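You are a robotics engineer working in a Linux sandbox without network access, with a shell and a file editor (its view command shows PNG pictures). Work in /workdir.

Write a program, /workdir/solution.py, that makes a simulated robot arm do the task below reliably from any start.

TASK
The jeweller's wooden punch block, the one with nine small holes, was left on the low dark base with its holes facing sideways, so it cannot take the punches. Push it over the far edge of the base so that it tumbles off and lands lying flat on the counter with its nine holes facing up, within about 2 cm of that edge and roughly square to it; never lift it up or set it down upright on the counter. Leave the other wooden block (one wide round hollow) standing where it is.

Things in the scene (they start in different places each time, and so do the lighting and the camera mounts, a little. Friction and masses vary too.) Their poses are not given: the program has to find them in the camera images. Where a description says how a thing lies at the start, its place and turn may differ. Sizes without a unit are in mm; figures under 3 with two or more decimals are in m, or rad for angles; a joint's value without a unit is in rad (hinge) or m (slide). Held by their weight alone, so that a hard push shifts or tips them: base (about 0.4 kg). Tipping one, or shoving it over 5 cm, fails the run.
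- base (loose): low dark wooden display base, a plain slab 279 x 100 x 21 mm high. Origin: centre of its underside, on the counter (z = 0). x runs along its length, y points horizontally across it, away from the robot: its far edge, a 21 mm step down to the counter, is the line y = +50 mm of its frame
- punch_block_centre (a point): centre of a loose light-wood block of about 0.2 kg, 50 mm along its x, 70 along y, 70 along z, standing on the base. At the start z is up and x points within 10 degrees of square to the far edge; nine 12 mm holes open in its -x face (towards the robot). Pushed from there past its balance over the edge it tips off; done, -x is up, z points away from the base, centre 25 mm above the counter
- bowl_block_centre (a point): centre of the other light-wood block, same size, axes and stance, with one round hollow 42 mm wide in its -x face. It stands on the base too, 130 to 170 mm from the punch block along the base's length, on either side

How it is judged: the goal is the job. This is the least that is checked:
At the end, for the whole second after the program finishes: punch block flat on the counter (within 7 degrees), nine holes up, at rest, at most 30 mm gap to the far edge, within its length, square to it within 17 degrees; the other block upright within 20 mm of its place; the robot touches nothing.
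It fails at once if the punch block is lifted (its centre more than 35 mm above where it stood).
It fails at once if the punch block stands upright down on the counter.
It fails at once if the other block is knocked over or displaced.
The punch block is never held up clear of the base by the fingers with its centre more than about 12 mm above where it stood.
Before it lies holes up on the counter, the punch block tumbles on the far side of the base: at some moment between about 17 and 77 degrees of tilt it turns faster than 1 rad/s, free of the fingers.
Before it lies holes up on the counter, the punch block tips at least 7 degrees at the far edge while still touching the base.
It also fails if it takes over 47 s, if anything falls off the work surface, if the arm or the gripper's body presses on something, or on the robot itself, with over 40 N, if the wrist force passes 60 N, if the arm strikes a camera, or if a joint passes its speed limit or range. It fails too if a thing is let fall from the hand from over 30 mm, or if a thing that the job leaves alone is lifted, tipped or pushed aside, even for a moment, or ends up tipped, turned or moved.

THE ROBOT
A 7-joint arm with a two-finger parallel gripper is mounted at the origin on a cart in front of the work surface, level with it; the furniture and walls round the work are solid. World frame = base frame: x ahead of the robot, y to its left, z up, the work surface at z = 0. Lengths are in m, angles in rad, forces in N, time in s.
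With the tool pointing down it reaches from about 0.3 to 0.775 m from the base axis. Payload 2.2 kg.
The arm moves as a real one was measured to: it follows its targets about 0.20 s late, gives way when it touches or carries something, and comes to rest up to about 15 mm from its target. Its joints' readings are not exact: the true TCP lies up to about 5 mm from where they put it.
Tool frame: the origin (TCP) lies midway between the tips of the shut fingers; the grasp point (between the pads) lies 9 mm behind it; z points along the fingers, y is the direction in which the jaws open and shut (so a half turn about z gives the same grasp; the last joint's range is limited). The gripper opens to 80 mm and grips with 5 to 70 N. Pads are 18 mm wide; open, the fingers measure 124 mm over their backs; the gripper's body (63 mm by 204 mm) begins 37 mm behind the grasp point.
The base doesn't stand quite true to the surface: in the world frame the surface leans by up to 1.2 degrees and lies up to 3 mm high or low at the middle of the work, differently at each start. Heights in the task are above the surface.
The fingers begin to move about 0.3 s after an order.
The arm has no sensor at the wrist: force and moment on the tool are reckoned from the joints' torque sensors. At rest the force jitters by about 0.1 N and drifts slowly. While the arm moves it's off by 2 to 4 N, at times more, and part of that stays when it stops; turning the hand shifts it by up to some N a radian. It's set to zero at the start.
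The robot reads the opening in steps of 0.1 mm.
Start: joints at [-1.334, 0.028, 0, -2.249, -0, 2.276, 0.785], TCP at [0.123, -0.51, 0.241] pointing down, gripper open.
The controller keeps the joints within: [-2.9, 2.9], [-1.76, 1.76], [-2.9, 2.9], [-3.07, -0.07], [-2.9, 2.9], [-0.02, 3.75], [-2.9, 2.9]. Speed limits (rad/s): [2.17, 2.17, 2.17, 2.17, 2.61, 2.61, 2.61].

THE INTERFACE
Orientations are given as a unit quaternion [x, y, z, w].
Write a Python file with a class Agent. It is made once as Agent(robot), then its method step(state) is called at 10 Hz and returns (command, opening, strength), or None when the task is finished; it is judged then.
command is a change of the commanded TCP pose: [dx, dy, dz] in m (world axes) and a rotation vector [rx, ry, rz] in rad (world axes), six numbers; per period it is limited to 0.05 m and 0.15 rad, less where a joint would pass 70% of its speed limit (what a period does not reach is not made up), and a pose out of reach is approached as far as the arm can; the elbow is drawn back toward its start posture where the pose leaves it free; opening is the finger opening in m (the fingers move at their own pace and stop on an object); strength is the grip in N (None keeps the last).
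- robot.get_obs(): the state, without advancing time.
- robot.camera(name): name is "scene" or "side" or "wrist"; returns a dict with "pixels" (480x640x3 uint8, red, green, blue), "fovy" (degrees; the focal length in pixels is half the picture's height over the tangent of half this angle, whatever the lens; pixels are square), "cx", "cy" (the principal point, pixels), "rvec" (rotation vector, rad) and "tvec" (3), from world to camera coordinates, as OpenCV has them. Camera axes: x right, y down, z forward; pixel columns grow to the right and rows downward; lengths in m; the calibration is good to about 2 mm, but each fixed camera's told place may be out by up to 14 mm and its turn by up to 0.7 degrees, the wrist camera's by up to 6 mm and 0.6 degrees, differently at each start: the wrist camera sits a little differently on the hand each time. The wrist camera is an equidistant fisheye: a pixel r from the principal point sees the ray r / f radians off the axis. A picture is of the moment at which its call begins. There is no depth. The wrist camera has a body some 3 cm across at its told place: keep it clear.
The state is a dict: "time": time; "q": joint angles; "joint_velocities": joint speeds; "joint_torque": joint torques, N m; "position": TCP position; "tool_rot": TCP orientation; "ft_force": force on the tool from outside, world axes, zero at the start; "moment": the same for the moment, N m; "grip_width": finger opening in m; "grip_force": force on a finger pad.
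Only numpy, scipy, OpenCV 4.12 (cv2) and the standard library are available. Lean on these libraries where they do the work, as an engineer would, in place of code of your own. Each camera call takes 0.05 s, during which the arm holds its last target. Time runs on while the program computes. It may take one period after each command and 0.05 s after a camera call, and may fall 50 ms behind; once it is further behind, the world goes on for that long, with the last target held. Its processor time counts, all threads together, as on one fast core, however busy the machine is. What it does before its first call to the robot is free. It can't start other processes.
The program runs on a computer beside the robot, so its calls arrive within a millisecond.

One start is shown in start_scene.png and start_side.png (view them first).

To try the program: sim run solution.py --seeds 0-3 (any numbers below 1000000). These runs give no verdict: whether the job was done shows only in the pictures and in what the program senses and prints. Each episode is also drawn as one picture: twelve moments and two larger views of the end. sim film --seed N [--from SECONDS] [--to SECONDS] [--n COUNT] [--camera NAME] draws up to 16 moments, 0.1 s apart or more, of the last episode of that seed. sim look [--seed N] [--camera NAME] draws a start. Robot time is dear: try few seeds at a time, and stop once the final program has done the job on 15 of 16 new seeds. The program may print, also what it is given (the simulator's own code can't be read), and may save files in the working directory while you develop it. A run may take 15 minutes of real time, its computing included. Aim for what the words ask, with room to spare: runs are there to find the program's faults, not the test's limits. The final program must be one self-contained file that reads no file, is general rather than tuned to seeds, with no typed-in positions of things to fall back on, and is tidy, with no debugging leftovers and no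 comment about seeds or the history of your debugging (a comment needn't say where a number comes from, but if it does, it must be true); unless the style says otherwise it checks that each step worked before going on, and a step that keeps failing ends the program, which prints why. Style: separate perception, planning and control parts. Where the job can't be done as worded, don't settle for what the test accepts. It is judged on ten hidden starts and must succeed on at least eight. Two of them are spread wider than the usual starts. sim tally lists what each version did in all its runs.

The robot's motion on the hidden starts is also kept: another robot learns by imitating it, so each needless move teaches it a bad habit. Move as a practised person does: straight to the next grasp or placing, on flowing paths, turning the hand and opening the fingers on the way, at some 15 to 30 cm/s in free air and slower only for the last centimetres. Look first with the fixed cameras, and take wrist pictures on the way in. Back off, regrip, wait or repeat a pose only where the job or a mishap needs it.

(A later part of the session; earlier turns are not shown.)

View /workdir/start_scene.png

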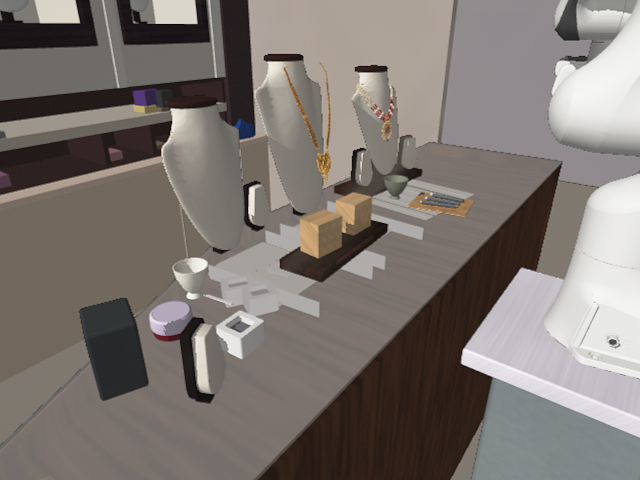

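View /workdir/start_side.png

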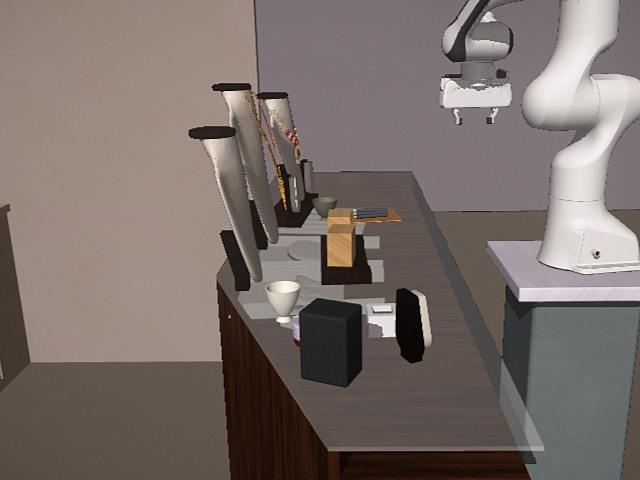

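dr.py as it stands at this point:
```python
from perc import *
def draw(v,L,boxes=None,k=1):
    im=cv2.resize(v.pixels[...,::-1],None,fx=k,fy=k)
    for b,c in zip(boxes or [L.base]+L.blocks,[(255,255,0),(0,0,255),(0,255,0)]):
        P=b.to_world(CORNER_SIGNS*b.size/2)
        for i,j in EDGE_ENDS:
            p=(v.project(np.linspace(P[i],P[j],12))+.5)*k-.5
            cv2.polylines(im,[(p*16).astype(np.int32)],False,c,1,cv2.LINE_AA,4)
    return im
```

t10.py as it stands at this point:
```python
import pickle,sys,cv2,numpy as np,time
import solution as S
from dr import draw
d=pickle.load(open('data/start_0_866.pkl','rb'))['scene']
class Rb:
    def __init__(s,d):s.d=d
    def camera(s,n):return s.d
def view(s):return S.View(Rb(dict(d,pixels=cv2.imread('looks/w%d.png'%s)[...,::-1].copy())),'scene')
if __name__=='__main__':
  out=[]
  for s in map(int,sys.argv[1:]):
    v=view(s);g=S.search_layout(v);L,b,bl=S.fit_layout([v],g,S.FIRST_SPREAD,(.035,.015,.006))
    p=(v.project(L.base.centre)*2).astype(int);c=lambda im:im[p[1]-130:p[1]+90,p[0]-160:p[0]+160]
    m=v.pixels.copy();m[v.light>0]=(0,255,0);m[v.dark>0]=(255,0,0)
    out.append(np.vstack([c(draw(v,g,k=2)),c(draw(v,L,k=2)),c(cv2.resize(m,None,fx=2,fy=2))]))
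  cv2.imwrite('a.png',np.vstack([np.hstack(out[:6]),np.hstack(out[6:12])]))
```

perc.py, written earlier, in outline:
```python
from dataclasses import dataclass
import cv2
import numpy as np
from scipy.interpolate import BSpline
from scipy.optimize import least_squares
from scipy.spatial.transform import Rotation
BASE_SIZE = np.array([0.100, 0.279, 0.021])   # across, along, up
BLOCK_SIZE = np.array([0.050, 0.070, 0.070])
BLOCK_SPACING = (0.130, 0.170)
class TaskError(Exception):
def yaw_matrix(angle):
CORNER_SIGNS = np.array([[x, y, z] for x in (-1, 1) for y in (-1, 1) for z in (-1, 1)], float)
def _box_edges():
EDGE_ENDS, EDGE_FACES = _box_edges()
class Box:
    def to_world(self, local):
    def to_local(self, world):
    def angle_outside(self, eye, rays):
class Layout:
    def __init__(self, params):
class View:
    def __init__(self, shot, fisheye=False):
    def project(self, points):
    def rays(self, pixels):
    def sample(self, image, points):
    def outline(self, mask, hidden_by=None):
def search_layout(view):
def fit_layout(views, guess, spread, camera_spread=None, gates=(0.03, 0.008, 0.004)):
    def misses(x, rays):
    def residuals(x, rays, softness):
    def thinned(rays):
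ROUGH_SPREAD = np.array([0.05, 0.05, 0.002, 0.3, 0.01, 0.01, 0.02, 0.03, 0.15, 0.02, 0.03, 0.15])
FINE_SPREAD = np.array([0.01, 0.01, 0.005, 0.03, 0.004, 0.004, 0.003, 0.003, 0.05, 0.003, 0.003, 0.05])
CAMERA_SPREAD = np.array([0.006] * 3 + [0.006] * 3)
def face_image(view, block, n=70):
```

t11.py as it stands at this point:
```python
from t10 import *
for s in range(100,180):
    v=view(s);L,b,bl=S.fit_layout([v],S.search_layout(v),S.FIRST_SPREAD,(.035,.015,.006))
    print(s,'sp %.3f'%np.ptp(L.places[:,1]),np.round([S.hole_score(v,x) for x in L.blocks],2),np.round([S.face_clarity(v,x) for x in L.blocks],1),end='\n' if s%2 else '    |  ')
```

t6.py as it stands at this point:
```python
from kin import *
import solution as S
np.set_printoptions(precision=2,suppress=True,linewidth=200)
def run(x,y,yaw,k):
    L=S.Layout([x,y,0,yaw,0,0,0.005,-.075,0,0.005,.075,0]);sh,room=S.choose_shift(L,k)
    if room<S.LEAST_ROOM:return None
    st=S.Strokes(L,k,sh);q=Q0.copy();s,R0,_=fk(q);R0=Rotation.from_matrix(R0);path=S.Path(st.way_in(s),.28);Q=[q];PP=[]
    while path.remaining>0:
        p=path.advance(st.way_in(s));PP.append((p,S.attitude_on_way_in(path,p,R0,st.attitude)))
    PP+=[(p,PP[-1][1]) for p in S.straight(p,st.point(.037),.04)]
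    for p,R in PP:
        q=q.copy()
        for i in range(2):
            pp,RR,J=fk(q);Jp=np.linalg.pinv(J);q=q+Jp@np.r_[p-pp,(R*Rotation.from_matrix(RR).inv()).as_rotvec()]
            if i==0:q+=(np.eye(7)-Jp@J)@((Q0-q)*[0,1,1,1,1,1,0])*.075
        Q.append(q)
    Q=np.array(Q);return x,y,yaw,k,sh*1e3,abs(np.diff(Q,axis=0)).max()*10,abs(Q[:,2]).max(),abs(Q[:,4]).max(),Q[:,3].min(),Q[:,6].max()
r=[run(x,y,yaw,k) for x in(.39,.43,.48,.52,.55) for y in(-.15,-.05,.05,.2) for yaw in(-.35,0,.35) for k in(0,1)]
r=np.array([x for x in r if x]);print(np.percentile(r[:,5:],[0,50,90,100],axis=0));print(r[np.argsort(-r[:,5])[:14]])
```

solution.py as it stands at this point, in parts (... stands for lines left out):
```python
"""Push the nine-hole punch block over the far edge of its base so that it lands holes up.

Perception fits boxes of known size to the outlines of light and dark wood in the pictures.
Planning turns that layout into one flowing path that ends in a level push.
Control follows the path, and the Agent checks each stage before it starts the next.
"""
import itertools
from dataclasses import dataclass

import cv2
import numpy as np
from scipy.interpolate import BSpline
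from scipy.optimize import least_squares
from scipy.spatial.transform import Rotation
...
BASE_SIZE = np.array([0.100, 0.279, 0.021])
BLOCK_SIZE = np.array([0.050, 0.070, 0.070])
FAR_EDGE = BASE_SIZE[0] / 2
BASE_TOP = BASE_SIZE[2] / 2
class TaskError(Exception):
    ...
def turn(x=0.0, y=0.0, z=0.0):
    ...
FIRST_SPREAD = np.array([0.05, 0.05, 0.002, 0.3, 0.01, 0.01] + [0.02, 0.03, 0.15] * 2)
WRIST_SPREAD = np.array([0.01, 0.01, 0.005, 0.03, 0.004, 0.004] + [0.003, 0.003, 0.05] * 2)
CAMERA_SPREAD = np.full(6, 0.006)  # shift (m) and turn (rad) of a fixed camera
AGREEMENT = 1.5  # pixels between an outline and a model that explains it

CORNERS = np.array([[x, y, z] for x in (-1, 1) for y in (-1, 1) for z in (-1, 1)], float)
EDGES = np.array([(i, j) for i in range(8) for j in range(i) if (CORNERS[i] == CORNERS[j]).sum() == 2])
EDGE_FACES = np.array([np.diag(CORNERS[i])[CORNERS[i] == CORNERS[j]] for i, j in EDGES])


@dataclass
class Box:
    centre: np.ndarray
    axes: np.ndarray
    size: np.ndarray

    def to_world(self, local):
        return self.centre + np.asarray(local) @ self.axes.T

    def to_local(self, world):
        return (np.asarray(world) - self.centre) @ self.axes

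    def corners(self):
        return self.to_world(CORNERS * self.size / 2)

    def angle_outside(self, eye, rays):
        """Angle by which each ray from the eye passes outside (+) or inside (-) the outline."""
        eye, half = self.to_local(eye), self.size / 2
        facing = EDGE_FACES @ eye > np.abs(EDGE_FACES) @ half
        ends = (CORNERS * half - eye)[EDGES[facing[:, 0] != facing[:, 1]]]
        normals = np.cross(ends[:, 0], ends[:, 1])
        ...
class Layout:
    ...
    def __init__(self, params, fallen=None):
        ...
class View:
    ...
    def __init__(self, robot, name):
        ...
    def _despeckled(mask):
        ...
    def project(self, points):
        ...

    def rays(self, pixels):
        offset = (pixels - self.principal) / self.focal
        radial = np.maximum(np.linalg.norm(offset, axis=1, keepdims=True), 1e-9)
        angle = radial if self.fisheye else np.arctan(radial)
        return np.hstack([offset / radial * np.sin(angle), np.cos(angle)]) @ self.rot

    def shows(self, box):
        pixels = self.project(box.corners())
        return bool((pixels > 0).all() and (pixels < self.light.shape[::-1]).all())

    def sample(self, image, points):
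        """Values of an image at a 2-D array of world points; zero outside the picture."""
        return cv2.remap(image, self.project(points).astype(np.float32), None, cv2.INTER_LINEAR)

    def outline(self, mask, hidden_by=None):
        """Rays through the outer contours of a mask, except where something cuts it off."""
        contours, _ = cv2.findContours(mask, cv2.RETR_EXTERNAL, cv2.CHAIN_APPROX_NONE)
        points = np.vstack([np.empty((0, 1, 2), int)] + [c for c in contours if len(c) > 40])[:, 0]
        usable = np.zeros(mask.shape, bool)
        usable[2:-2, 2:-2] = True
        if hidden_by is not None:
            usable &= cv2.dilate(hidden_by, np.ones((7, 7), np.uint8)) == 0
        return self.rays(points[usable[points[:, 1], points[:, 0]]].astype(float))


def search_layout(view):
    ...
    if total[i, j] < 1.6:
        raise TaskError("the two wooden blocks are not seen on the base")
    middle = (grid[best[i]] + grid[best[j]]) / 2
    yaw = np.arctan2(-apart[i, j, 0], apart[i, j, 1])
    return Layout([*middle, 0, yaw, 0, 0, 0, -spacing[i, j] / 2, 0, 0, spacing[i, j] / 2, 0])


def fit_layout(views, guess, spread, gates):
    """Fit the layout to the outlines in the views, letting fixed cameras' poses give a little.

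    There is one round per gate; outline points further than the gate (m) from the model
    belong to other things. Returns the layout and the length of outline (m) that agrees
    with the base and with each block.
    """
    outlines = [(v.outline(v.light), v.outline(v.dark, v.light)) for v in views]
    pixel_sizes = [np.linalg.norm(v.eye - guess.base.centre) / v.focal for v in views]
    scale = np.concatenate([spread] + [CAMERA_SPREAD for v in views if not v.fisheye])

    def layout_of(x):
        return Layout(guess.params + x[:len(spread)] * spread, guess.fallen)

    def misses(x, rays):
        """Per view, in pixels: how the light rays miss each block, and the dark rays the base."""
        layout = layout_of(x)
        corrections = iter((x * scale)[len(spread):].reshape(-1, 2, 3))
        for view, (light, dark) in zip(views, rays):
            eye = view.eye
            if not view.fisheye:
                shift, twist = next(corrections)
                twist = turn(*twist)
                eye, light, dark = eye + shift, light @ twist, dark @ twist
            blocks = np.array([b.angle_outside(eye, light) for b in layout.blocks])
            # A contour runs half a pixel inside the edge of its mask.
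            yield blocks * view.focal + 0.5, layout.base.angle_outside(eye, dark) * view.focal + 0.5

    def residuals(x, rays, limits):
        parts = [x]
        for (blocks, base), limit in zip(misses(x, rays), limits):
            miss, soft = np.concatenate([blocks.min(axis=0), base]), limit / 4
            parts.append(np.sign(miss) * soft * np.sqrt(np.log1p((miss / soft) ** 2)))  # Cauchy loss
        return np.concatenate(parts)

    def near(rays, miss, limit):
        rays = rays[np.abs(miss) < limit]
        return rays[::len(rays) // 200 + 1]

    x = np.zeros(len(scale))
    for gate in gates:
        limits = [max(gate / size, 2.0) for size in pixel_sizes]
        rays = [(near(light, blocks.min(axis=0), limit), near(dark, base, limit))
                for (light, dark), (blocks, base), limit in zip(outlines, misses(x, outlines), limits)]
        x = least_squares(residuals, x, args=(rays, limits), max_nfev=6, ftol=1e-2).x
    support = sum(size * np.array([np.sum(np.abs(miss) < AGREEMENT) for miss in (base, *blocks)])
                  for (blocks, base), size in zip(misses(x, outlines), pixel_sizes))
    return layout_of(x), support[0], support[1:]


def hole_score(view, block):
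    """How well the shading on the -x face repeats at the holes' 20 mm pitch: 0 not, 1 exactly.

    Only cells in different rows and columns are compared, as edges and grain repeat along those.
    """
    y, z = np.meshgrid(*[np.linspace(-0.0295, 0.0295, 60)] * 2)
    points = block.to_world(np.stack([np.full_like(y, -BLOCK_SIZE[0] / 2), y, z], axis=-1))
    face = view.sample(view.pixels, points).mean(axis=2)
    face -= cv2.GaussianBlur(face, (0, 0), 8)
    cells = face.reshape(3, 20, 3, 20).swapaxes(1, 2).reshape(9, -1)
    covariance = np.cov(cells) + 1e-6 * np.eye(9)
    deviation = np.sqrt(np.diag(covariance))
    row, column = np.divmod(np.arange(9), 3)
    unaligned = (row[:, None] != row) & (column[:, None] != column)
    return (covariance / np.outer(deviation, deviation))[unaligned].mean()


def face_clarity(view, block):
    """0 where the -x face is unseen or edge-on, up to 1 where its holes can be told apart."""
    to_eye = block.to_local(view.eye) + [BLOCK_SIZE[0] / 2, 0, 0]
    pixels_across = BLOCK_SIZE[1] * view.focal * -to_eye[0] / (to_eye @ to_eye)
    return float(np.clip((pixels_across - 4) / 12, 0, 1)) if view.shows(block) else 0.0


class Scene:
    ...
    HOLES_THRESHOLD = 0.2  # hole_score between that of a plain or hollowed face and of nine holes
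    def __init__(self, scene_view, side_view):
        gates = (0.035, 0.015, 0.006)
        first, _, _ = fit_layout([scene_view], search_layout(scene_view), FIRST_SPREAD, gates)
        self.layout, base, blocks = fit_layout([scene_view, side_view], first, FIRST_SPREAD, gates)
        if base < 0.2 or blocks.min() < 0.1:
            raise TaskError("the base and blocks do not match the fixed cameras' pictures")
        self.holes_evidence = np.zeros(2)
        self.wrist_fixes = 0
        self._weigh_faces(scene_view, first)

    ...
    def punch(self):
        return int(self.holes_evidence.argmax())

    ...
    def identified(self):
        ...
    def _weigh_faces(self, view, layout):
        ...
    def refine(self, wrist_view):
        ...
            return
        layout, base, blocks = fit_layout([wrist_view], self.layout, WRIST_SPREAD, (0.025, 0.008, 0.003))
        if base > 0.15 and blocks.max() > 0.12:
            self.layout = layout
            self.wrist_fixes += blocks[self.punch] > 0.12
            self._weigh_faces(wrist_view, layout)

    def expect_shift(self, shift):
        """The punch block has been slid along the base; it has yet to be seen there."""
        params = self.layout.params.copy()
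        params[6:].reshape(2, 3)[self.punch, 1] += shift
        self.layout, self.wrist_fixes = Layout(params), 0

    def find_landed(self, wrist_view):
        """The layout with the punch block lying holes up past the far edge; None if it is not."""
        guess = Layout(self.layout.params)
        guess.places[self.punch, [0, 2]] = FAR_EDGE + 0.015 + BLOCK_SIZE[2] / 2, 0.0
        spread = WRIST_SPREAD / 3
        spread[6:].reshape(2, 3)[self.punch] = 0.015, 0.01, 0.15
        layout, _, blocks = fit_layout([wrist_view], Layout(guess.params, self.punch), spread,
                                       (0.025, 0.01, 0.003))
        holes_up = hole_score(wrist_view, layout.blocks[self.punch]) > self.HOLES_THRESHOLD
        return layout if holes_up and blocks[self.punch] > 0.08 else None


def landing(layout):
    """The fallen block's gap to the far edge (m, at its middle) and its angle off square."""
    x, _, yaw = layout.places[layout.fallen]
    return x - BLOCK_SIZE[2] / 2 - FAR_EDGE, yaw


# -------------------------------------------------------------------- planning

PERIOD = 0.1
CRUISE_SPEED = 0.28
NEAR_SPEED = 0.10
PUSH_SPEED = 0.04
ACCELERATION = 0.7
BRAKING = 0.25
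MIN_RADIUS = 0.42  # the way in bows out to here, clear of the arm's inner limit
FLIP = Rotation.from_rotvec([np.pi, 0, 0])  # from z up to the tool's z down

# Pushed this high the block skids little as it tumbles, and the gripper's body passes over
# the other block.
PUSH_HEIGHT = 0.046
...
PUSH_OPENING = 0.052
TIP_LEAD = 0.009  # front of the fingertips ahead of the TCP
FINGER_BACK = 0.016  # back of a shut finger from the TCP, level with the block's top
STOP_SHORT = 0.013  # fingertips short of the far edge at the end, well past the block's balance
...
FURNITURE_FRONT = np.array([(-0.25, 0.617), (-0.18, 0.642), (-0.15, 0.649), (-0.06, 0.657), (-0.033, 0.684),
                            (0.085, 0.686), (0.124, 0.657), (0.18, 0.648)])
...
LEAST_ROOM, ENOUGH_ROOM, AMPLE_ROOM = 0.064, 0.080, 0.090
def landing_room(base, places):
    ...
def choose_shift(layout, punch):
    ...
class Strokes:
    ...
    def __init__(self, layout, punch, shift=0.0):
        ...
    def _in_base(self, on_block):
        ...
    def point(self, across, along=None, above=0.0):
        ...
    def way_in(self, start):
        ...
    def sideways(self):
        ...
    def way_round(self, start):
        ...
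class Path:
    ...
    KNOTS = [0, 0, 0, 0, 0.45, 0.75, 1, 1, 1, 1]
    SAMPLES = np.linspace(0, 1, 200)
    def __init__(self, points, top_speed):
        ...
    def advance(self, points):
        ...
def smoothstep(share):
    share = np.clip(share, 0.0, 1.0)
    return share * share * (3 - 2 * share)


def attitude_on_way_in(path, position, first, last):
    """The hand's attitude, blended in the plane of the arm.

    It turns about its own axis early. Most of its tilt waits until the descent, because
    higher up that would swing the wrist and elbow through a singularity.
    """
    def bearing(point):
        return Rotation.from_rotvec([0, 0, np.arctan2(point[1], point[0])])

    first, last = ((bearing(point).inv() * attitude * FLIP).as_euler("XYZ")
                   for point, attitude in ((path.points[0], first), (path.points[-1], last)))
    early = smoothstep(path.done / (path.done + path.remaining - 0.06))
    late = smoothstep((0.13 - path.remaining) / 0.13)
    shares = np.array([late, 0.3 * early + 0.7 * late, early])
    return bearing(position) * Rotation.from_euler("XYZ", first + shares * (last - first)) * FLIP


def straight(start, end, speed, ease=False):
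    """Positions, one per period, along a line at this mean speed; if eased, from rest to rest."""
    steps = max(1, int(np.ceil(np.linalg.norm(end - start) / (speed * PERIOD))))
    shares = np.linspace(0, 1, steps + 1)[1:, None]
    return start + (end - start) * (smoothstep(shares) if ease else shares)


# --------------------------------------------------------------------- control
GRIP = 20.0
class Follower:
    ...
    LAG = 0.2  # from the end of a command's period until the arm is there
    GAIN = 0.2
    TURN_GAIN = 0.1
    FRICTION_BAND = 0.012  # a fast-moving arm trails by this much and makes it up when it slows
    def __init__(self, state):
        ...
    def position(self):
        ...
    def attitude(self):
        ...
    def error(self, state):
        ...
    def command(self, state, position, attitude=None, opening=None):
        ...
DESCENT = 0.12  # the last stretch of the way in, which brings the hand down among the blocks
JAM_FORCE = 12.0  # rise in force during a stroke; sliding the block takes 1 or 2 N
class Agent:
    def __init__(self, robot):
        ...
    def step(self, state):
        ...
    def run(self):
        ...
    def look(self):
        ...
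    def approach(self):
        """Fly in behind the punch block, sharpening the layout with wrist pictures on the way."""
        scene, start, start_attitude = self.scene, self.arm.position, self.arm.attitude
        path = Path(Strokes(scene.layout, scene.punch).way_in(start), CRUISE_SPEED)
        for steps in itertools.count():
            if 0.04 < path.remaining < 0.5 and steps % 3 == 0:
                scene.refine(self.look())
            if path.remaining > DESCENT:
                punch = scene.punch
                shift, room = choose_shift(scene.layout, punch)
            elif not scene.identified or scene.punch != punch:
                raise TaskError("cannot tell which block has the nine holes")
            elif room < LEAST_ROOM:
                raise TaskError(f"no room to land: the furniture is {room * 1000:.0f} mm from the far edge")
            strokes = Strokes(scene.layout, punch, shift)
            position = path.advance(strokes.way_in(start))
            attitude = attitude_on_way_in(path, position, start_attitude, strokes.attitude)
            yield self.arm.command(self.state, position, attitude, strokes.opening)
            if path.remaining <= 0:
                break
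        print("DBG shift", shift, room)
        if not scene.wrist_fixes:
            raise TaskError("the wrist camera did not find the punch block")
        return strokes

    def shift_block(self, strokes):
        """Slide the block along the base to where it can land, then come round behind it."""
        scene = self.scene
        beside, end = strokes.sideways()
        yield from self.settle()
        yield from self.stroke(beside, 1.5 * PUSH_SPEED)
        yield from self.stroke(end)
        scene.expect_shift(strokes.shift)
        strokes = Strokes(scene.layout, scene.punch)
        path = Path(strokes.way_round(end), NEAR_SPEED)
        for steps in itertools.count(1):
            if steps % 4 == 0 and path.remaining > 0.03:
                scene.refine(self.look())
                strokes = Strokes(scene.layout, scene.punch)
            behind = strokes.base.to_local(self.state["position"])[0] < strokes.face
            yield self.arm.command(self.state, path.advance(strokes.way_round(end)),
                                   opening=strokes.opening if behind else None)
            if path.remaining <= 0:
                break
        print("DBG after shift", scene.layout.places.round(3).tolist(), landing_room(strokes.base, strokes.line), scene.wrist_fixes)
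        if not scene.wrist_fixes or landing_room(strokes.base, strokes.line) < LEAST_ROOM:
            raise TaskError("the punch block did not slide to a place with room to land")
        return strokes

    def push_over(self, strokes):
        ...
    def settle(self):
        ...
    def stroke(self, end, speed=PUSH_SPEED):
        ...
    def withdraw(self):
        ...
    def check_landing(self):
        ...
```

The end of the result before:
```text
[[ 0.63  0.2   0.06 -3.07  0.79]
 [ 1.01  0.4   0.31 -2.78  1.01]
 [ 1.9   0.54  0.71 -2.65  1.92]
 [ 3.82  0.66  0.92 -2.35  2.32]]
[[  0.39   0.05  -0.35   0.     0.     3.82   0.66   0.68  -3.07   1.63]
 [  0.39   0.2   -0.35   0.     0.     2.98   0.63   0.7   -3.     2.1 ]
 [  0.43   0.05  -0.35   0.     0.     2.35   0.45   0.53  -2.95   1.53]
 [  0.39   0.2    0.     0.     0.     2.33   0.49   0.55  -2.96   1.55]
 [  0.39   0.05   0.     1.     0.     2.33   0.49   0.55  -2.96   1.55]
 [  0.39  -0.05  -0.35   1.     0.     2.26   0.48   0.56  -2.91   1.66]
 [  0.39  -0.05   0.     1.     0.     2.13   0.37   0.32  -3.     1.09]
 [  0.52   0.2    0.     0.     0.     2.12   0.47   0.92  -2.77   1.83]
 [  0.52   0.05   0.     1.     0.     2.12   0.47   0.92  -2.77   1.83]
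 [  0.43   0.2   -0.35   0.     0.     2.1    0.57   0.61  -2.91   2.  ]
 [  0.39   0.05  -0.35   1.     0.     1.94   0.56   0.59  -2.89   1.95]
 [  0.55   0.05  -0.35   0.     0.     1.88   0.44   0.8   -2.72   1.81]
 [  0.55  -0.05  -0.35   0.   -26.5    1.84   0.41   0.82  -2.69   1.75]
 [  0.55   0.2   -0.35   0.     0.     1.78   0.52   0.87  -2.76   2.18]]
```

```bash
cd /workdir; cp solution.py s_bak.py; for v in "0.13 0.13 0.3 0.7 6" "0.2 0.2 0.3 0.7 4" "0.13 0.15 0.3 0.7 4" "0.18 0.2 0.1 0.9 4" "0.25 0.27 0.1 0.9 4"; do set -- $v; sed "s|(0.13 - path.remaining) / 0.13|($1 - path.remaining) / $1 * min(1,$1/$2)**0|; s|0.3 \* early + 0.7 \* late|$3 * early + $4 * late|; s|\[18, 6\]|[18, $5]|" s_bak.py > sv.py; echo $v; sed 's/import solution/import sv/' t6.py > t6v.py; OMP_NUM_THREADS=1 python3 t6v.py | head -10; done
```

```text
0.13 0.13 0.3 0.7 6
[[ 0.63  0.2   0.06 -3.07  0.79]
 [ 1.01  0.4   0.31 -2.78  1.01]
 [ 1.9   0.54  0.71 -2.65  1.92]
 [ 3.82  0.66  0.92 -2.35  2.32]]
[[  0.39   0.05  -0.35   0.     0.     3.82   0.66   0.68  -3.07   1.63]
 [  0.39   0.2   -0.35   0.     0.     2.98   0.63   0.7   -3.     2.1 ]
 [  0.43   0.05  -0.35   0.     0.     2.35   0.45   0.53  -2.95   1.53]
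 [  0.39   0.2    0.     0.     0.     2.33   0.49   0.55  -2.96   1.55]
 [  0.39   0.05   0.     1.     0.     2.33   0.49   0.55  -2.96   1.55]
 [  0.39  -0.05  -0.35   1.     0.     2.26   0.48   0.56  -2.91   1.66]
0.2 0.2 0.3 0.7 4
[[ 0.57  0.19  0.04 -3.06  0.79]
 [ 0.89  0.4   0.27 -2.78  0.97]
 [ 1.57  0.55  0.73 -2.65  1.91]
 [ 2.28  0.62  1.02 -2.35  2.33]]
[[  0.52   0.05   0.     1.     0.     2.28   0.49   1.02  -2.77   1.91]
 [  0.52   0.2    0.     0.     0.     2.28   0.49   1.02  -2.77   1.91]
 [  0.39   0.2   -0.35   0.     0.     2.05   0.58   0.48  -2.99   1.92]
 [  0.55  -0.05  -0.35   0.   -26.5    1.97   0.42   0.94  -2.69   1.85]
 [  0.55   0.05  -0.35   0.     0.     1.81   0.45   0.83  -2.72   1.82]
 [  0.39   0.05  -0.35   0.     0.     1.76   0.45   0.3   -3.06   1.34]
0.13 0.15 0.3 0.7 4
[[ 0.56  0.2   0.03 -3.05  0.79]
 [ 0.92  0.4   0.26 -2.77  0.97]
 [ 1.57  0.54  0.69 -2.65  1.84]
 [ 2.09  0.61  0.91 -2.35  2.3 ]]
[[  0.52   0.05   0.     1.     0.     2.09   0.47   0.91  -2.77   1.82]
 [  0.52   0.2    0.     0.     0.     2.09   0.47   0.91  -2.77   1.82]
 [  0.39   0.2   -0.35   0.     0.     2.04   0.56   0.47  -2.99   1.91]
 [  0.55  -0.05  -0.35   0.   -26.5    1.84   0.41   0.82  -2.69   1.75]
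 [  0.55   0.05  -0.35   0.     0.     1.78   0.44   0.76  -2.72   1.77]
 [  0.39   0.05  -0.35   0.     0.     1.76   0.44   0.3   -3.05   1.34]
0.18 0.2 0.1 0.9 4
[[ 0.56  0.19  0.03 -3.06  0.79]
 [ 0.92  0.4   0.27 -2.77  0.97]
 [ 1.56  0.54  0.72 -2.64  1.88]
 [ 2.11  0.62  0.98 -2.34  2.32]]
[[  0.52   0.05   0.     1.     0.     2.11   0.48   0.98  -2.74   1.88]
 [  0.52   0.2    0.     0.     0.     2.11   0.48   0.98  -2.74   1.88]
 [  0.39   0.2   -0.35   0.     0.     2.04   0.58   0.48  -2.98   1.92]
 [  0.55  -0.05  -0.35   0.   -26.5    1.91   0.41   0.89  -2.66   1.81]
 [  0.55   0.05  -0.35   0.     0.     1.79   0.45   0.8   -2.69   1.8 ]
 [  0.39   0.05  -0.35   0.     0.     1.76   0.45   0.3   -3.06   1.34]
0.25 0.27 0.1 0.9 4
[[ 0.57  0.18  0.06 -3.06  0.79]
 [ 0.89  0.4   0.28 -2.77  0.97]
 [ 1.57  0.55  0.75 -2.65  1.93]
 [ 2.27  0.63  1.05 -2.34  2.34]]
[[  0.52   0.05   0.     1.     0.     2.27   0.5    1.05  -2.74   1.94]
 [  0.52   0.2    0.     0.     0.     2.27   0.5    1.05  -2.74   1.94]
 [  0.39   0.2   -0.35   0.     0.     2.04   0.59   0.48  -2.99   1.92]
 [  0.55  -0.05  -0.35   0.   -26.5    1.98   0.42   0.98  -2.66   1.88]
 [  0.55   0.05  -0.35   0.     0.     1.81   0.47   0.86  -2.69   1.84]
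 [  0.39   0.05  -0.35   0.     0.     1.76   0.45   0.3   -3.06   1.34]
```

```bash
cd /workdir; sed -i 's/\[18, 6\]/[18, 4]/; s/^BRAKING = 0.25/BRAKING = 0.18/' solution.py; mv data/run_* old/; cat solution.py logtail.py > dev.py; sim run dev.py --seeds 101,117,142,162,106,116 | grep -v drawn
```

```text
seed 101: ran (13.27 s, 0.12 s of it while the program computed)
  peaks (forces smoothed over 0.04 s; joint_speed as a share of its limit): {'wrist_N': 5.26, 'joint_speed': 0.27}
  printed:
    first [0.558, 0.006, 0.0, 0.091, -0.0, -0.008, -0.005, -0.067, -0.187, 0.016, 0.08, 0.026] [ 0.6  -0.19]
    DBG shift 0.051142332780554925 0.07320652598097382
    DBG after shift [[-0.003, -0.012, -0.273], [0.012, 0.081, 0.04]] 0.08112181199709269 1
    The punch block lies holes up, 14 mm from the far edge and 1 degrees off square.
    0.551_-0.001 [0.551, -0.001, 0.004, 0.071, -0.009, -0.003, -0.003, -0.012, -0.273, 0.012, 0.081, 0.04] edge [ 0.602 -0.009] evid [ 0.6  -0.19] fixes 1 cpu 0.060 q3 0.34 q5 0.09 q4 -2.64
seed 117: ran (3.98 s, 0.17 s of it while the program computed)
  peaks (forces smoothed over 0.04 s; joint_speed as a share of its limit): {'wrist_N': 1.42, 'joint_speed': 0.22}
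  printed:
    first [0.543, -0.001, -0.001, -0.091, 0.02, 0.016, 0.008, -0.089, -0.097, 0.004, 0.078, -0.067] [ 0.2  -0.12]
    Stopped: no room to land: the furniture is 60 mm from the far edge.
    0.553_0.003 [0.553, 0.003, -0.006, -0.082, -0.003, 0.0, 0.009, -0.089, -0.119, 0.006, 0.077, -0.053] edge [ 0.596 -0.09 ] evid [ 1.09 -0.12] fixes 2 cpu 0.045 q3 0.35 q5 0.09 q4 -2.67
seed 142: ran (8.81 s, 0.16 s of it while the program computed)
  peaks (forces smoothed over 0.04 s; joint_speed as a share of its limit): {'wrist_N': 1.81, 'joint_speed': 0.32}
  printed:
    first [0.447, -0.16, -0.001, 0.333, 0.001, 0.003, 0.009, -0.066, 0.036, 0.004, 0.04, 0.161] [0. 0.]
    DBG shift 0.0 0.12403300639624752
    Stopped: the punch block is not seen lying holes up after the push.
    0.441_-0.164 [0.441, -0.164, -0.001, 0.332, -0.003, 0.004, 0.007, -0.073, 0.082, 0.001, 0.035, 0.148] edge [ 0.512 -0.216] evid [ 0.   -0.26] fixes 2 cpu 0.059 q3 0.25 q5 0.08 q4 -2.55
seed 162: ran (9.39 s, 0.14 s of it while the program computed)
  peaks (forces smoothed over 0.04 s; joint_speed as a share of its limit): {'wrist_N': 6.33, 'joint_speed': 0.29}
  printed:
    first [0.488, -0.161, 0.001, 0.219, -0.002, -0.006, 0.012, -0.074, 0.075, 0.011, 0.089, -0.06] [-0.03 -0.21]
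    DBG shift 0.04237344533549524 0.09
    DBG after shift [[0.01, -0.035, 0.077], [0.01, 0.086, -0.066]] 0.06984270007406589 0
    Stopped: the punch block did not slide to a place with room to land.
    0.502_-0.170 [0.502, -0.17, -0.006, 0.227, -0.022, -0.001, 0.01, -0.035, 0.077, 0.01, 0.086, -0.066] edge [ 0.559 -0.192] evid [-0.03 -0.21] fixes 0 cpu 0.046 q3 0.57 q5 0.32 q4 -2.53
seed 106: ran (8.13 s, 0.13 s of it while the program computed)
  peaks (forces smoothed over 0.04 s; joint_speed as a share of its limit): {'wrist_N': 1.29, 'joint_speed': 0.32}
  printed:
    first [0.459, -0.051, 0.001, -0.019, 0.008, -0.001, 0.002, -0.072, -0.2, 0.001, 0.033, -0.265] [-0.31  0.64]
    DBG shift 0.0 0.1598714270915938
    The punch block lies holes up, 26 mm from the far edge and 9 degrees off square.
    0.462_-0.047 [0.462, -0.047, 0.003, -0.011, 0.002, -0.016, 0.001, -0.072, -0.107, 0.002, 0.031, -0.221] edge [ 0.512 -0.017] evid [-0.36  0.64] fixes 3 cpu 0.058 q3 0.44 q5 0.19 q4 -2.84
seed 116: ran (4.23 s, 0.12 s of it while the program computed)
  peaks (forces smoothed over 0.04 s; joint_speed as a share of its limit): {'wrist_N': 1.34, 'joint_speed': 0.24}
  printed:
    first [0.529, 0.098, 0.0, 0.313, 0.001, 0.0, -0.007, -0.059, 0.215, 0.01, 0.076, -0.05] [ 0.   -0.08]
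    Stopped: cannot tell which block has the nine holes.
    0.529_0.098 [0.529, 0.098, 0.0, 0.313, 0.001, 0.0, -0.007, -0.059, 0.215, 0.01, 0.076, -0.05] edge [0.594 0.057] evid [ 0.   -0.08] fixes 0 cpu 0.008 q3 0.37 q5 0.12 q4 -2.72
6 run
```

```bash
cd /workdir; cat > t14.py <<'E'
import pickle,sys
from dr import *
rows=[]
for nm in sys.argv[1:]:
    log,shots=pickle.load(open('data/run_%s.pkl'%nm,'rb'));W=[s for s in shots if s[0]=='wrist']
    ims=[draw(View(W[i][2],True),Layout(W[i+1][3])) for i in range(min(len(W)-1,7))]+[W[-1][2]['pixels'][...,::-1]]
    ims+=[ims[0]*0]*(8-len(ims));rows+=[np.hstack(ims[:4]),np.hstack(ims[4:])]
cv2.imwrite('a.png',cv2.resize(np.vstack(rows),None,fx=.62,fy=.62,interpolation=cv2.INTER_AREA))
E
python3 t14.py 0.441_-0.164 0.502_-0.170 0.529_0.098
```

View /workdir/a.png

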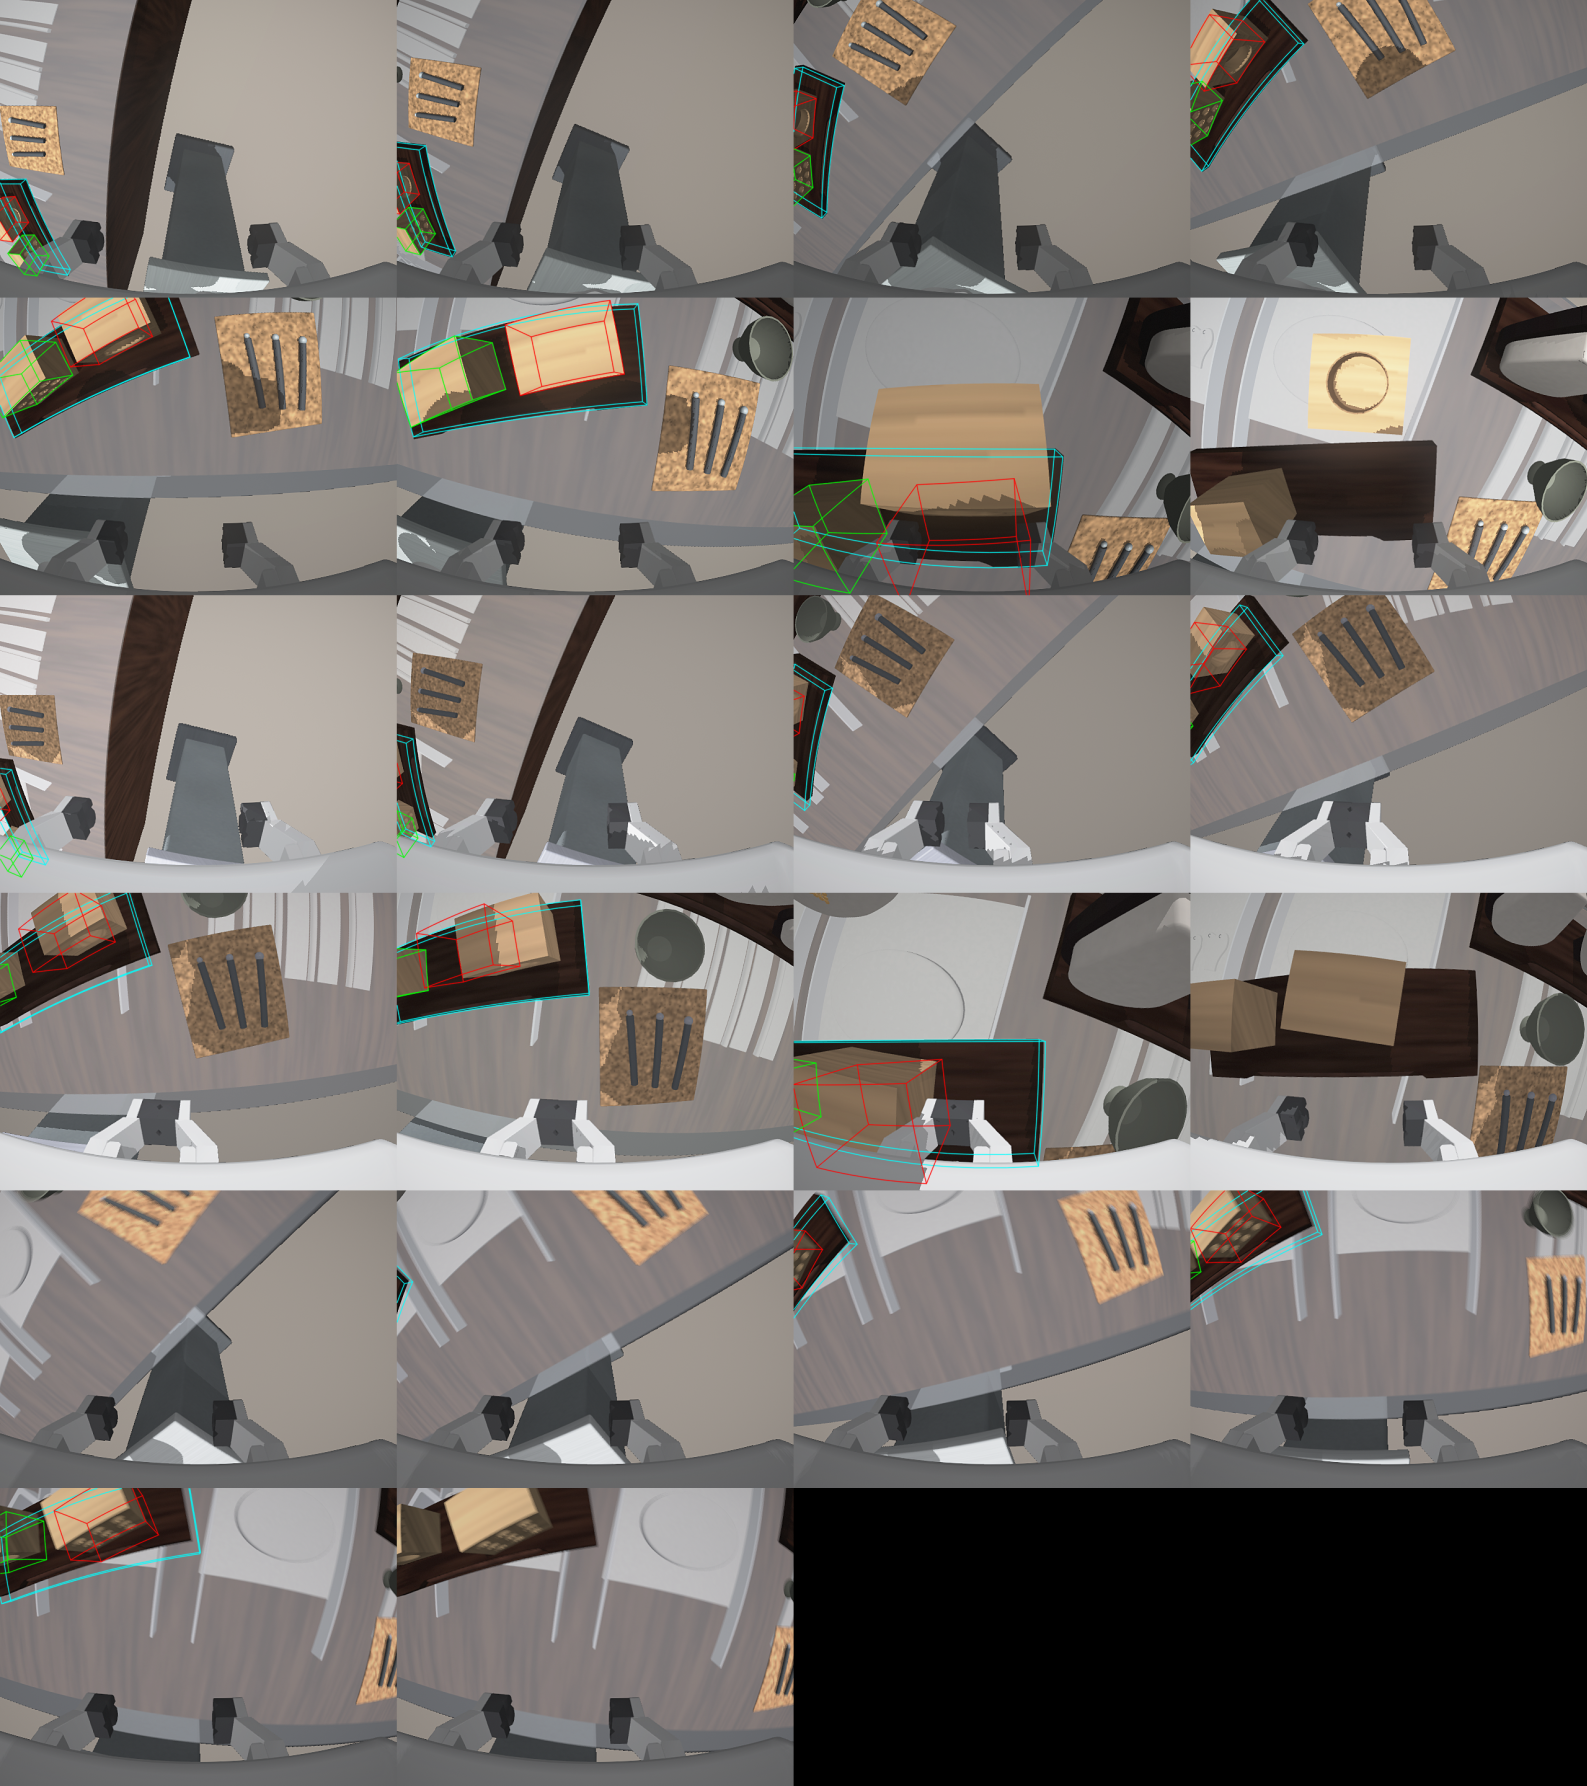

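```bash
cd /workdir; cat > t15.py <<'E'
from t10 import *
from perc import face_image
out=[]
for s in (100,102,104,111,140,146,161,173,162,178,116,165,142,128,166,115):
    v=view(s);L,b,bl=S.fit_layout([v],S.search_layout(v),S.FIRST_SPREAD,(.035,.015,.006))
    ims=[]
    for x in L.blocks:
        f=face_image(v,x,210).mean(2);f=np.clip((f-np.median(f))*4+128,0,255).astype('u1');cv2.putText(f,'%d %.2f'%(s,S.hole_score(v,x)),(5,20),0,.6,255);ims.append(f)
    out.append(np.vstack(ims))
cv2.imwrite('a.png',np.vstack([np.hstack(out[:8]),np.hstack(out[8:])]))
E
python3 t15.py
```

View /workdir/a.png

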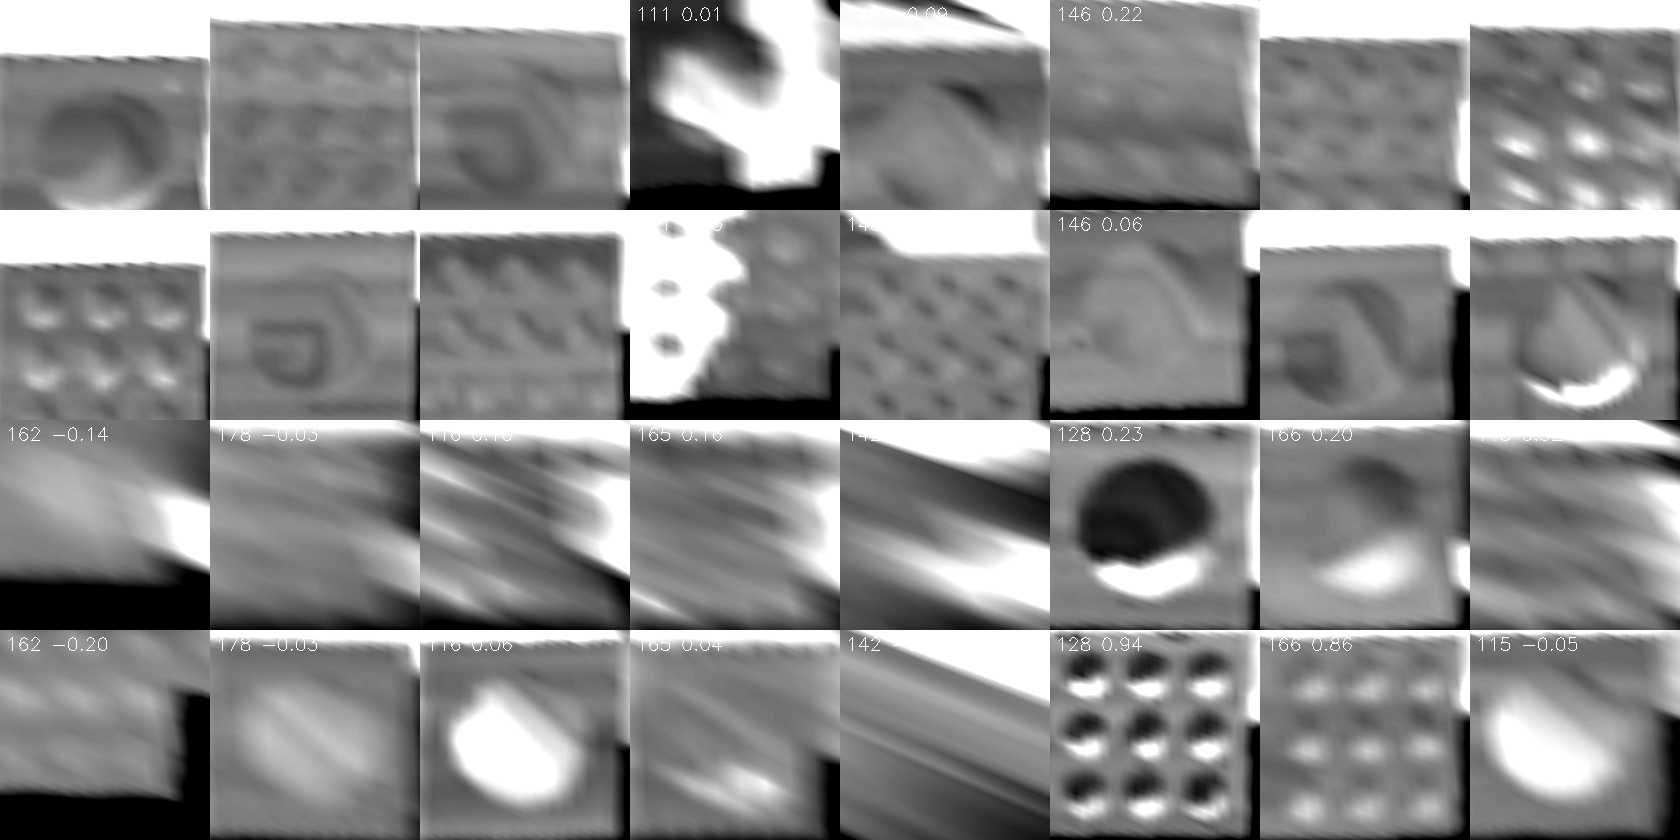

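```bash
cd /workdir; cat > ed.py <<'E'
s=open('solution.py').read()
def rep(a,b):
    global s
    assert s.count(a)==1,a
    s=s.replace(a,b)
def between(a,b,new):
    global s
    i=s.index(a);j=s.index(b,i);s=s[:i]+new+s[j:]
def save():open('solution.py','w').write(s)
E
python3 - <<'E'
exec(open('ed.py').read())
rep("import itertools\n","import copy\nimport itertools\n")
between("    def shows(","    def sample",'''    def shows(self, points):
        pixels = self.project(points)
        return bool((pixels > 0).all() and (pixels < self.light.shape[::-1]).all())

    def corrected(self, shift, twist):
        """The same picture from a camera that is shifted and turned a little."""
        view = copy.copy(self)
        view.eye, view.rot = self.eye + shift, self.rot @ turn(*twist)
        return view

''')
between("def fit_layout(","    outlines =",'''@dataclass
class Fit:
    layout: Layout
    views: list  # with the poses of fixed cameras corrected
    base_support: float  # length of outline (m) that agrees with the base
    block_support: np.ndarray  # and with each block


def fit_layout(views, guess, spread, gates):
    """Fit the layout to the outlines in the views, letting fixed cameras' poses give a little.

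    There is one round per gate; outline points further than the gate (m) from the model
    belong to other things.
    """
''')
rep("return self.rays(points[usable","return self.rays(points[usable")
rep('"""Rays through the outer contours of a mask,','"""Rays (camera axes) through the outer contours of a mask,')
rep("np.cos(angle)]) @ self.rot","np.cos(angle)])")
between("    def misses(","    def residuals",'''    def views_of(x):
        corrections = iter((x * scale)[len(spread):].reshape(-1, 2, 3))
        return [v if v.fisheye else v.corrected(*next(corrections)) for v in views]

    def misses(x, rays):
        """Per view, in pixels: how the light rays miss each block, and the dark rays the base."""
        layout = layout_of(x)
        for view, (light, dark) in zip(views_of(x), rays):
            blocks = np.array([block.angle_outside(view.eye, light @ view.rot) for block in layout.blocks])
            base = layout.base.angle_outside(view.eye, dark @ view.rot)
            # A contour runs half a pixel inside the edge of its mask.
            yield blocks * view.focal + 0.5, base * view.focal + 0.5

''')
rep("return layout_of(x), support[0], support[1:]","return Fit(layout_of(x), views_of(x), support[0], support[1:])")
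rep("face -= cv2.GaussianBlur(face, (0, 0), 8)","face -= cv2.GaussianBlur(face, (0, 0), 5)")
between("def face_clarity","    def expect_shift",'''def face_in_sight(view, block, other):
    """Whether the block's -x face is in the picture, not edge-on and not behind the other block."""
    centre = block.to_world([-BLOCK_SIZE[0] / 2, 0, 0])
    sight = centre - view.eye
    distance = np.linalg.norm(sight)
    pixels_across = BLOCK_SIZE[1] * view.focal * (sight @ block.axes[:, 0]) / distance ** 2
    hidden = (np.linalg.norm(other.centre - view.eye) < distance
              and other.angle_outside(view.eye, sight[None] / distance)[0] < 0)
    return pixels_across > 5 and view.shows(centre) and not hidden


class Scene:
    """What the cameras have shown so far: the layout, and which block has the nine holes."""

    HOLES_SEEN = 0.35  # a hole_score that a plain or hollowed face does not reach

    def __init__(self, scene_view, side_view):
        gates = (0.035, 0.015, 0.006)
        first = fit_layout([scene_view], search_layout(scene_view), FIRST_SPREAD, gates)
        both = fit_layout([scene_view, side_view], first.layout, FIRST_SPREAD, gates)
        if both.base_support < 0.2 or both.block_support.min() < 0.1:
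            raise TaskError("the base and blocks do not match the fixed cameras' pictures")
        self.layout = both.layout
        self.hole_scores = np.zeros(2)  # the best of each block so far
        self.wrist_fixes = np.zeros(2, int)  # wrist pictures in which each block was found
        self._score_faces(first)
        self._score_faces(both)

    @property
    def identified(self):
        return self.hole_scores.max() > self.HOLES_SEEN and np.ptp(self.hole_scores) > 0.15

    @property
    def punch(self):
        """The punch block's number; until that is known, the block which the hand passes first."""
        return int(self.hole_scores.argmax()) if self.identified else 0

    def _score_faces(self, fit):
        for view, k in itertools.product(fit.views, range(2)):
            block, other = fit.layout.blocks[k], fit.layout.blocks[1 - k]
            if face_in_sight(view, block, other):
                self.hole_scores[k] = max(self.hole_scores[k], hole_score(view, block))

    def refine(self, wrist_view):
        """Take in a wrist picture of the standing blocks, if it shows enough of them."""
        if not any(wrist_view.shows(block.centre) for block in self.layout.blocks):
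            return
        fit = fit_layout([wrist_view], self.layout, WRIST_SPREAD, (0.025, 0.008, 0.003))
        found = fit.block_support > 0.1
        if fit.base_support > 0.12 and found.any():
            self.layout = fit.layout
            self.wrist_fixes += found
            self._score_faces(fit)

''')
rep("self.layout, self.wrist_fixes = Layout(params), 0","self.layout = Layout(params)\n        self.wrist_fixes[self.punch] = 0")
between("        layout, _, blocks = fit_layout([wrist_view], Layout(guess","\n\ndef landing(",'''        fit = fit_layout([wrist_view], Layout(guess.params, self.punch), spread, (0.025, 0.01, 0.003))
        holes_up = hole_score(wrist_view, fit.layout.blocks[self.punch]) > self.HOLES_SEEN
        return fit.layout if holes_up and fit.block_support[self.punch] > 0.08 else None
''')
rep("if not scene.wrist_fixes:","if not scene.wrist_fixes[punch]:")
rep("if not scene.wrist_fixes or","if not scene.wrist_fixes[scene.punch] or")
between("    It turns about its own axis early.",'    """\n    def bearing','''    It turns about its own axis early, and pitches to bring the blocks into the wrist camera's
    view. Any further tilt waits until the descent: higher up it would swing the wrist and
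    elbow through a singularity.
''')
between("    shares = np.array([late","\n\ndef straight",'''    gaze = first + [0, -GAZE_PITCH * smoothstep(path.done / 0.15), early * (last[2] - first[2])]
    return bearing(position) * Rotation.from_euler("XYZ", gaze + late * (last - gaze)) * FLIP
''')
rep("FLIP = ","GAZE_PITCH = np.radians(12)\nFLIP = ")
save()
E
sed -i 's/holes_evidence/hole_scores/g' logtail.py
cat > t11.py <<'E'
from t10 import *
A=[]
for s in range(100,180):
    v=view(s);F=S.fit_layout([v],S.search_layout(v),S.FIRST_SPREAD,(.035,.015,.006));B=F.layout.blocks
    sc=[S.hole_score(F.views[0],B[k]) if S.face_in_sight(F.views[0],B[k],B[1-k]) else -1 for k in (0,1)];A.append(sorted(sc))
    if max(sc)<.5 or min(sc)>.1:print(s,np.round(sc,2),F.layout.params[[0,1,3]].round(2))
print(np.max(A,0))
E
python3 t11.py
cat > t16.py <<'E'
import pickle,glob,numpy as np,solution as S
from t10 import Rb
np.set_printoptions(precision=2,suppress=True,linewidth=200)
for f in sorted(glob.glob('data/run_*')+glob.glob('old/run_*')):
    log,shots=pickle.load(open(f,'rb'));sc=S.Scene(*[S.View(Rb(s[2]),s[0]) for s in shots[:2]]);o=[sc.hole_scores.copy()]
    for n,t,d,P,st in shots[2:]:
        if st['position'][2]<.1:break
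        sc.refine(S.View(Rb(d),n))
    print(f,o[0],sc.hole_scores,sc.wrist_fixes,(sc.layout.params-shots[-1][3])[[0,1,2,6,7,9,10]]*1e3)
E
python3 t16.py
```

```text
100 [0.12 0.87] [ 0.46 -0.01 -0.3 ]
104 [-0.08  0.23] [ 0.48 -0.02 -0.26]
111 [0.02 0.05] [0.54 0.01 0.13]
115 [-1.   -0.04] [ 0.48 -0.05  0.22]
116 [-1.    0.11] [0.53 0.11 0.33]
117 [0.62 0.17] [ 0.56  0.01 -0.08]
118 [0.64 0.12] [ 0.51  0.07 -0.18]
121 [0.87 0.11] [ 0.55 -0.11  0.06]
127 [0.18 0.66] [ 0.51 -0.01  0.32]
128 [0.22 0.91] [ 0.57  0.09 -0.07]
135 [-0.02  0.42] [ 0.51 -0.02  0.36]
136 [0.66 0.1 ] [ 0.45 -0.14 -0.08]
139 [0.89 0.11] [ 0.46  0.13 -0.31]
142 [-1 -1] [ 0.44 -0.16  0.33]
143 [0.58 0.11] [0.44 0.14 0.13]
146 [ 0.35 -0.05] [ 0.5  -0.1  -0.11]
150 [0.1  0.82] [ 0.43  0.04 -0.09]
151 [0.03 0.41] [ 0.55 -0.13  0.15]
155 [0.75 0.12] [0.54 0.09 0.12]
160 [0.22 0.84] [ 0.46 -0.02  0.1 ]
162 [-1.    0.43] [ 0.49 -0.15  0.22]
163 [-1.   -0.08] [ 0.45 -0.04  0.21]
165 [-1.    0.05] [0.53 0.03 0.32]
166 [0.2  0.84] [ 0.5  -0.12 -0.18]
175 [0.18 0.88] [ 0.48 -0.05 -0.32]
178 [-1.   -0.04] [ 0.55 -0.06  0.19]
[0.22477493 0.92249794]
data/run_0.441_-0.164.pkl [0. 0.] [0.01 0.4 ] [3 4] [-0.02 -0.06  0.07  0.29  0.4   0.17  0.1 ]
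data/run_0.462_-0.047.pkl [0.03 0.89] [0.06 0.89] [6 4] [ 0.01  0.05 -0.01  0.06 -0.07  0.06 -0.08]
data/run_0.502_-0.170.pkl [0.  0.7] [0.09 0.7 ] [3 3] [ -0.13  -0.07  -1.32  -0.03 -42.78   0.49   1.23]
data/run_0.529_0.098.pkl [0.   0.09] [0.5  0.09] [3 0] [11.05 12.45  2.22  2.44  3.22  5.08 -0.49]
data/run_0.551_-0.001.pkl [0.93 0.02] [0.93 0.02] [3 1] [ -2.97  -3.05  -2.41   0.08 -54.15   3.62  -0.92]
data/run_0.553_0.003.pkl [0.89 0.16] [0.89 0.16] [3 2] [ 0.35  0.03 -0.49  0.14 -0.48 -0.06  0.47]
old/run_0.433_0.184.pkl [0.   0.81] [0.   0.81] [5 5] [ 0.01 -0.01 -0.01  0.08  0.01  0.07  0.01]
old/run_0.433_0.185.pkl [0.   0.81] [0.   0.81] [5 4] [ 0.01  0.03  0.04  0.03 -0.03  0.07 -0.07]
old/run_0.454_0.025.pkl [0.63 0.  ] [0.63 0.  ] [6 5] [-0.02 -0.01  0.38 -0.33 -0.48 -0.14 -0.6 ]
old/run_0.454_0.029.pkl [0.63 0.  ] [0.63 0.  ] [6 2] [ 0.16 -0.05 -0.02  0.22 -0.    0.11 -0.03]
old/run_0.458_0.045.pkl [0.67 0.05] [0.91 0.1 ] [4 2] [-0.    0.01  0.01 -0.02 -0.07  0.   -0.01]
old/run_0.466_0.043.pkl [0.67 0.05] [0.93 0.06] [6 6] [-0.01  0.02  0.43 -0.53 -0.41 -0.28 -0.44]
old/run_0.476_-0.000.pkl [0.86 0.09] [0.86 0.09] [6 2] [ 0.11 -0.06 -0.17  0.61  0.05  0.62 -0.02]
old/run_0.477_0.001.pkl [0.86 0.09] [0.86 0.09] [6 2] [-0.1   0.05  0.02  0.49 -0.11  0.68 -0.05]
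old/run_0.490_-0.156.pkl [0.74 0.09] [0.86 0.23] [5 1] [ 0.02 -0.01 -0.02  0.07 -0.4   0.14  0.46]
old/run_0.490_-0.157.pkl [0.74 0.09] [0.83 0.22] [5 1] [ 0.01 -0.01  0.03  0.03 -0.16  0.05  0.02]
old/run_0.526_0.119.pkl [0.   0.89] [0.05 0.89] [5 4] [ 0.02  0.02  0.04  0.01 -0.06  0.05 -0.05]
old/run_0.534_-0.061.pkl [0.39 0.12] [0.48 0.12] [4 2] [-0.02 -0.01  0.11  0.13 -0.23  0.13 -0.07]
old/run_0.548_-0.002.pkl [0.93 0.02] [0.93 0.21] [3 1] [-0.01 -0.    0.08  0.05 -0.11  0.04 -0.06]
old/run_0.560_-0.127.pkl [0.85 0.11] [0.89 0.11] [3 2] [ 0.01  0.   -0.05 -0.04 -0.08  0.02  0.01]
```

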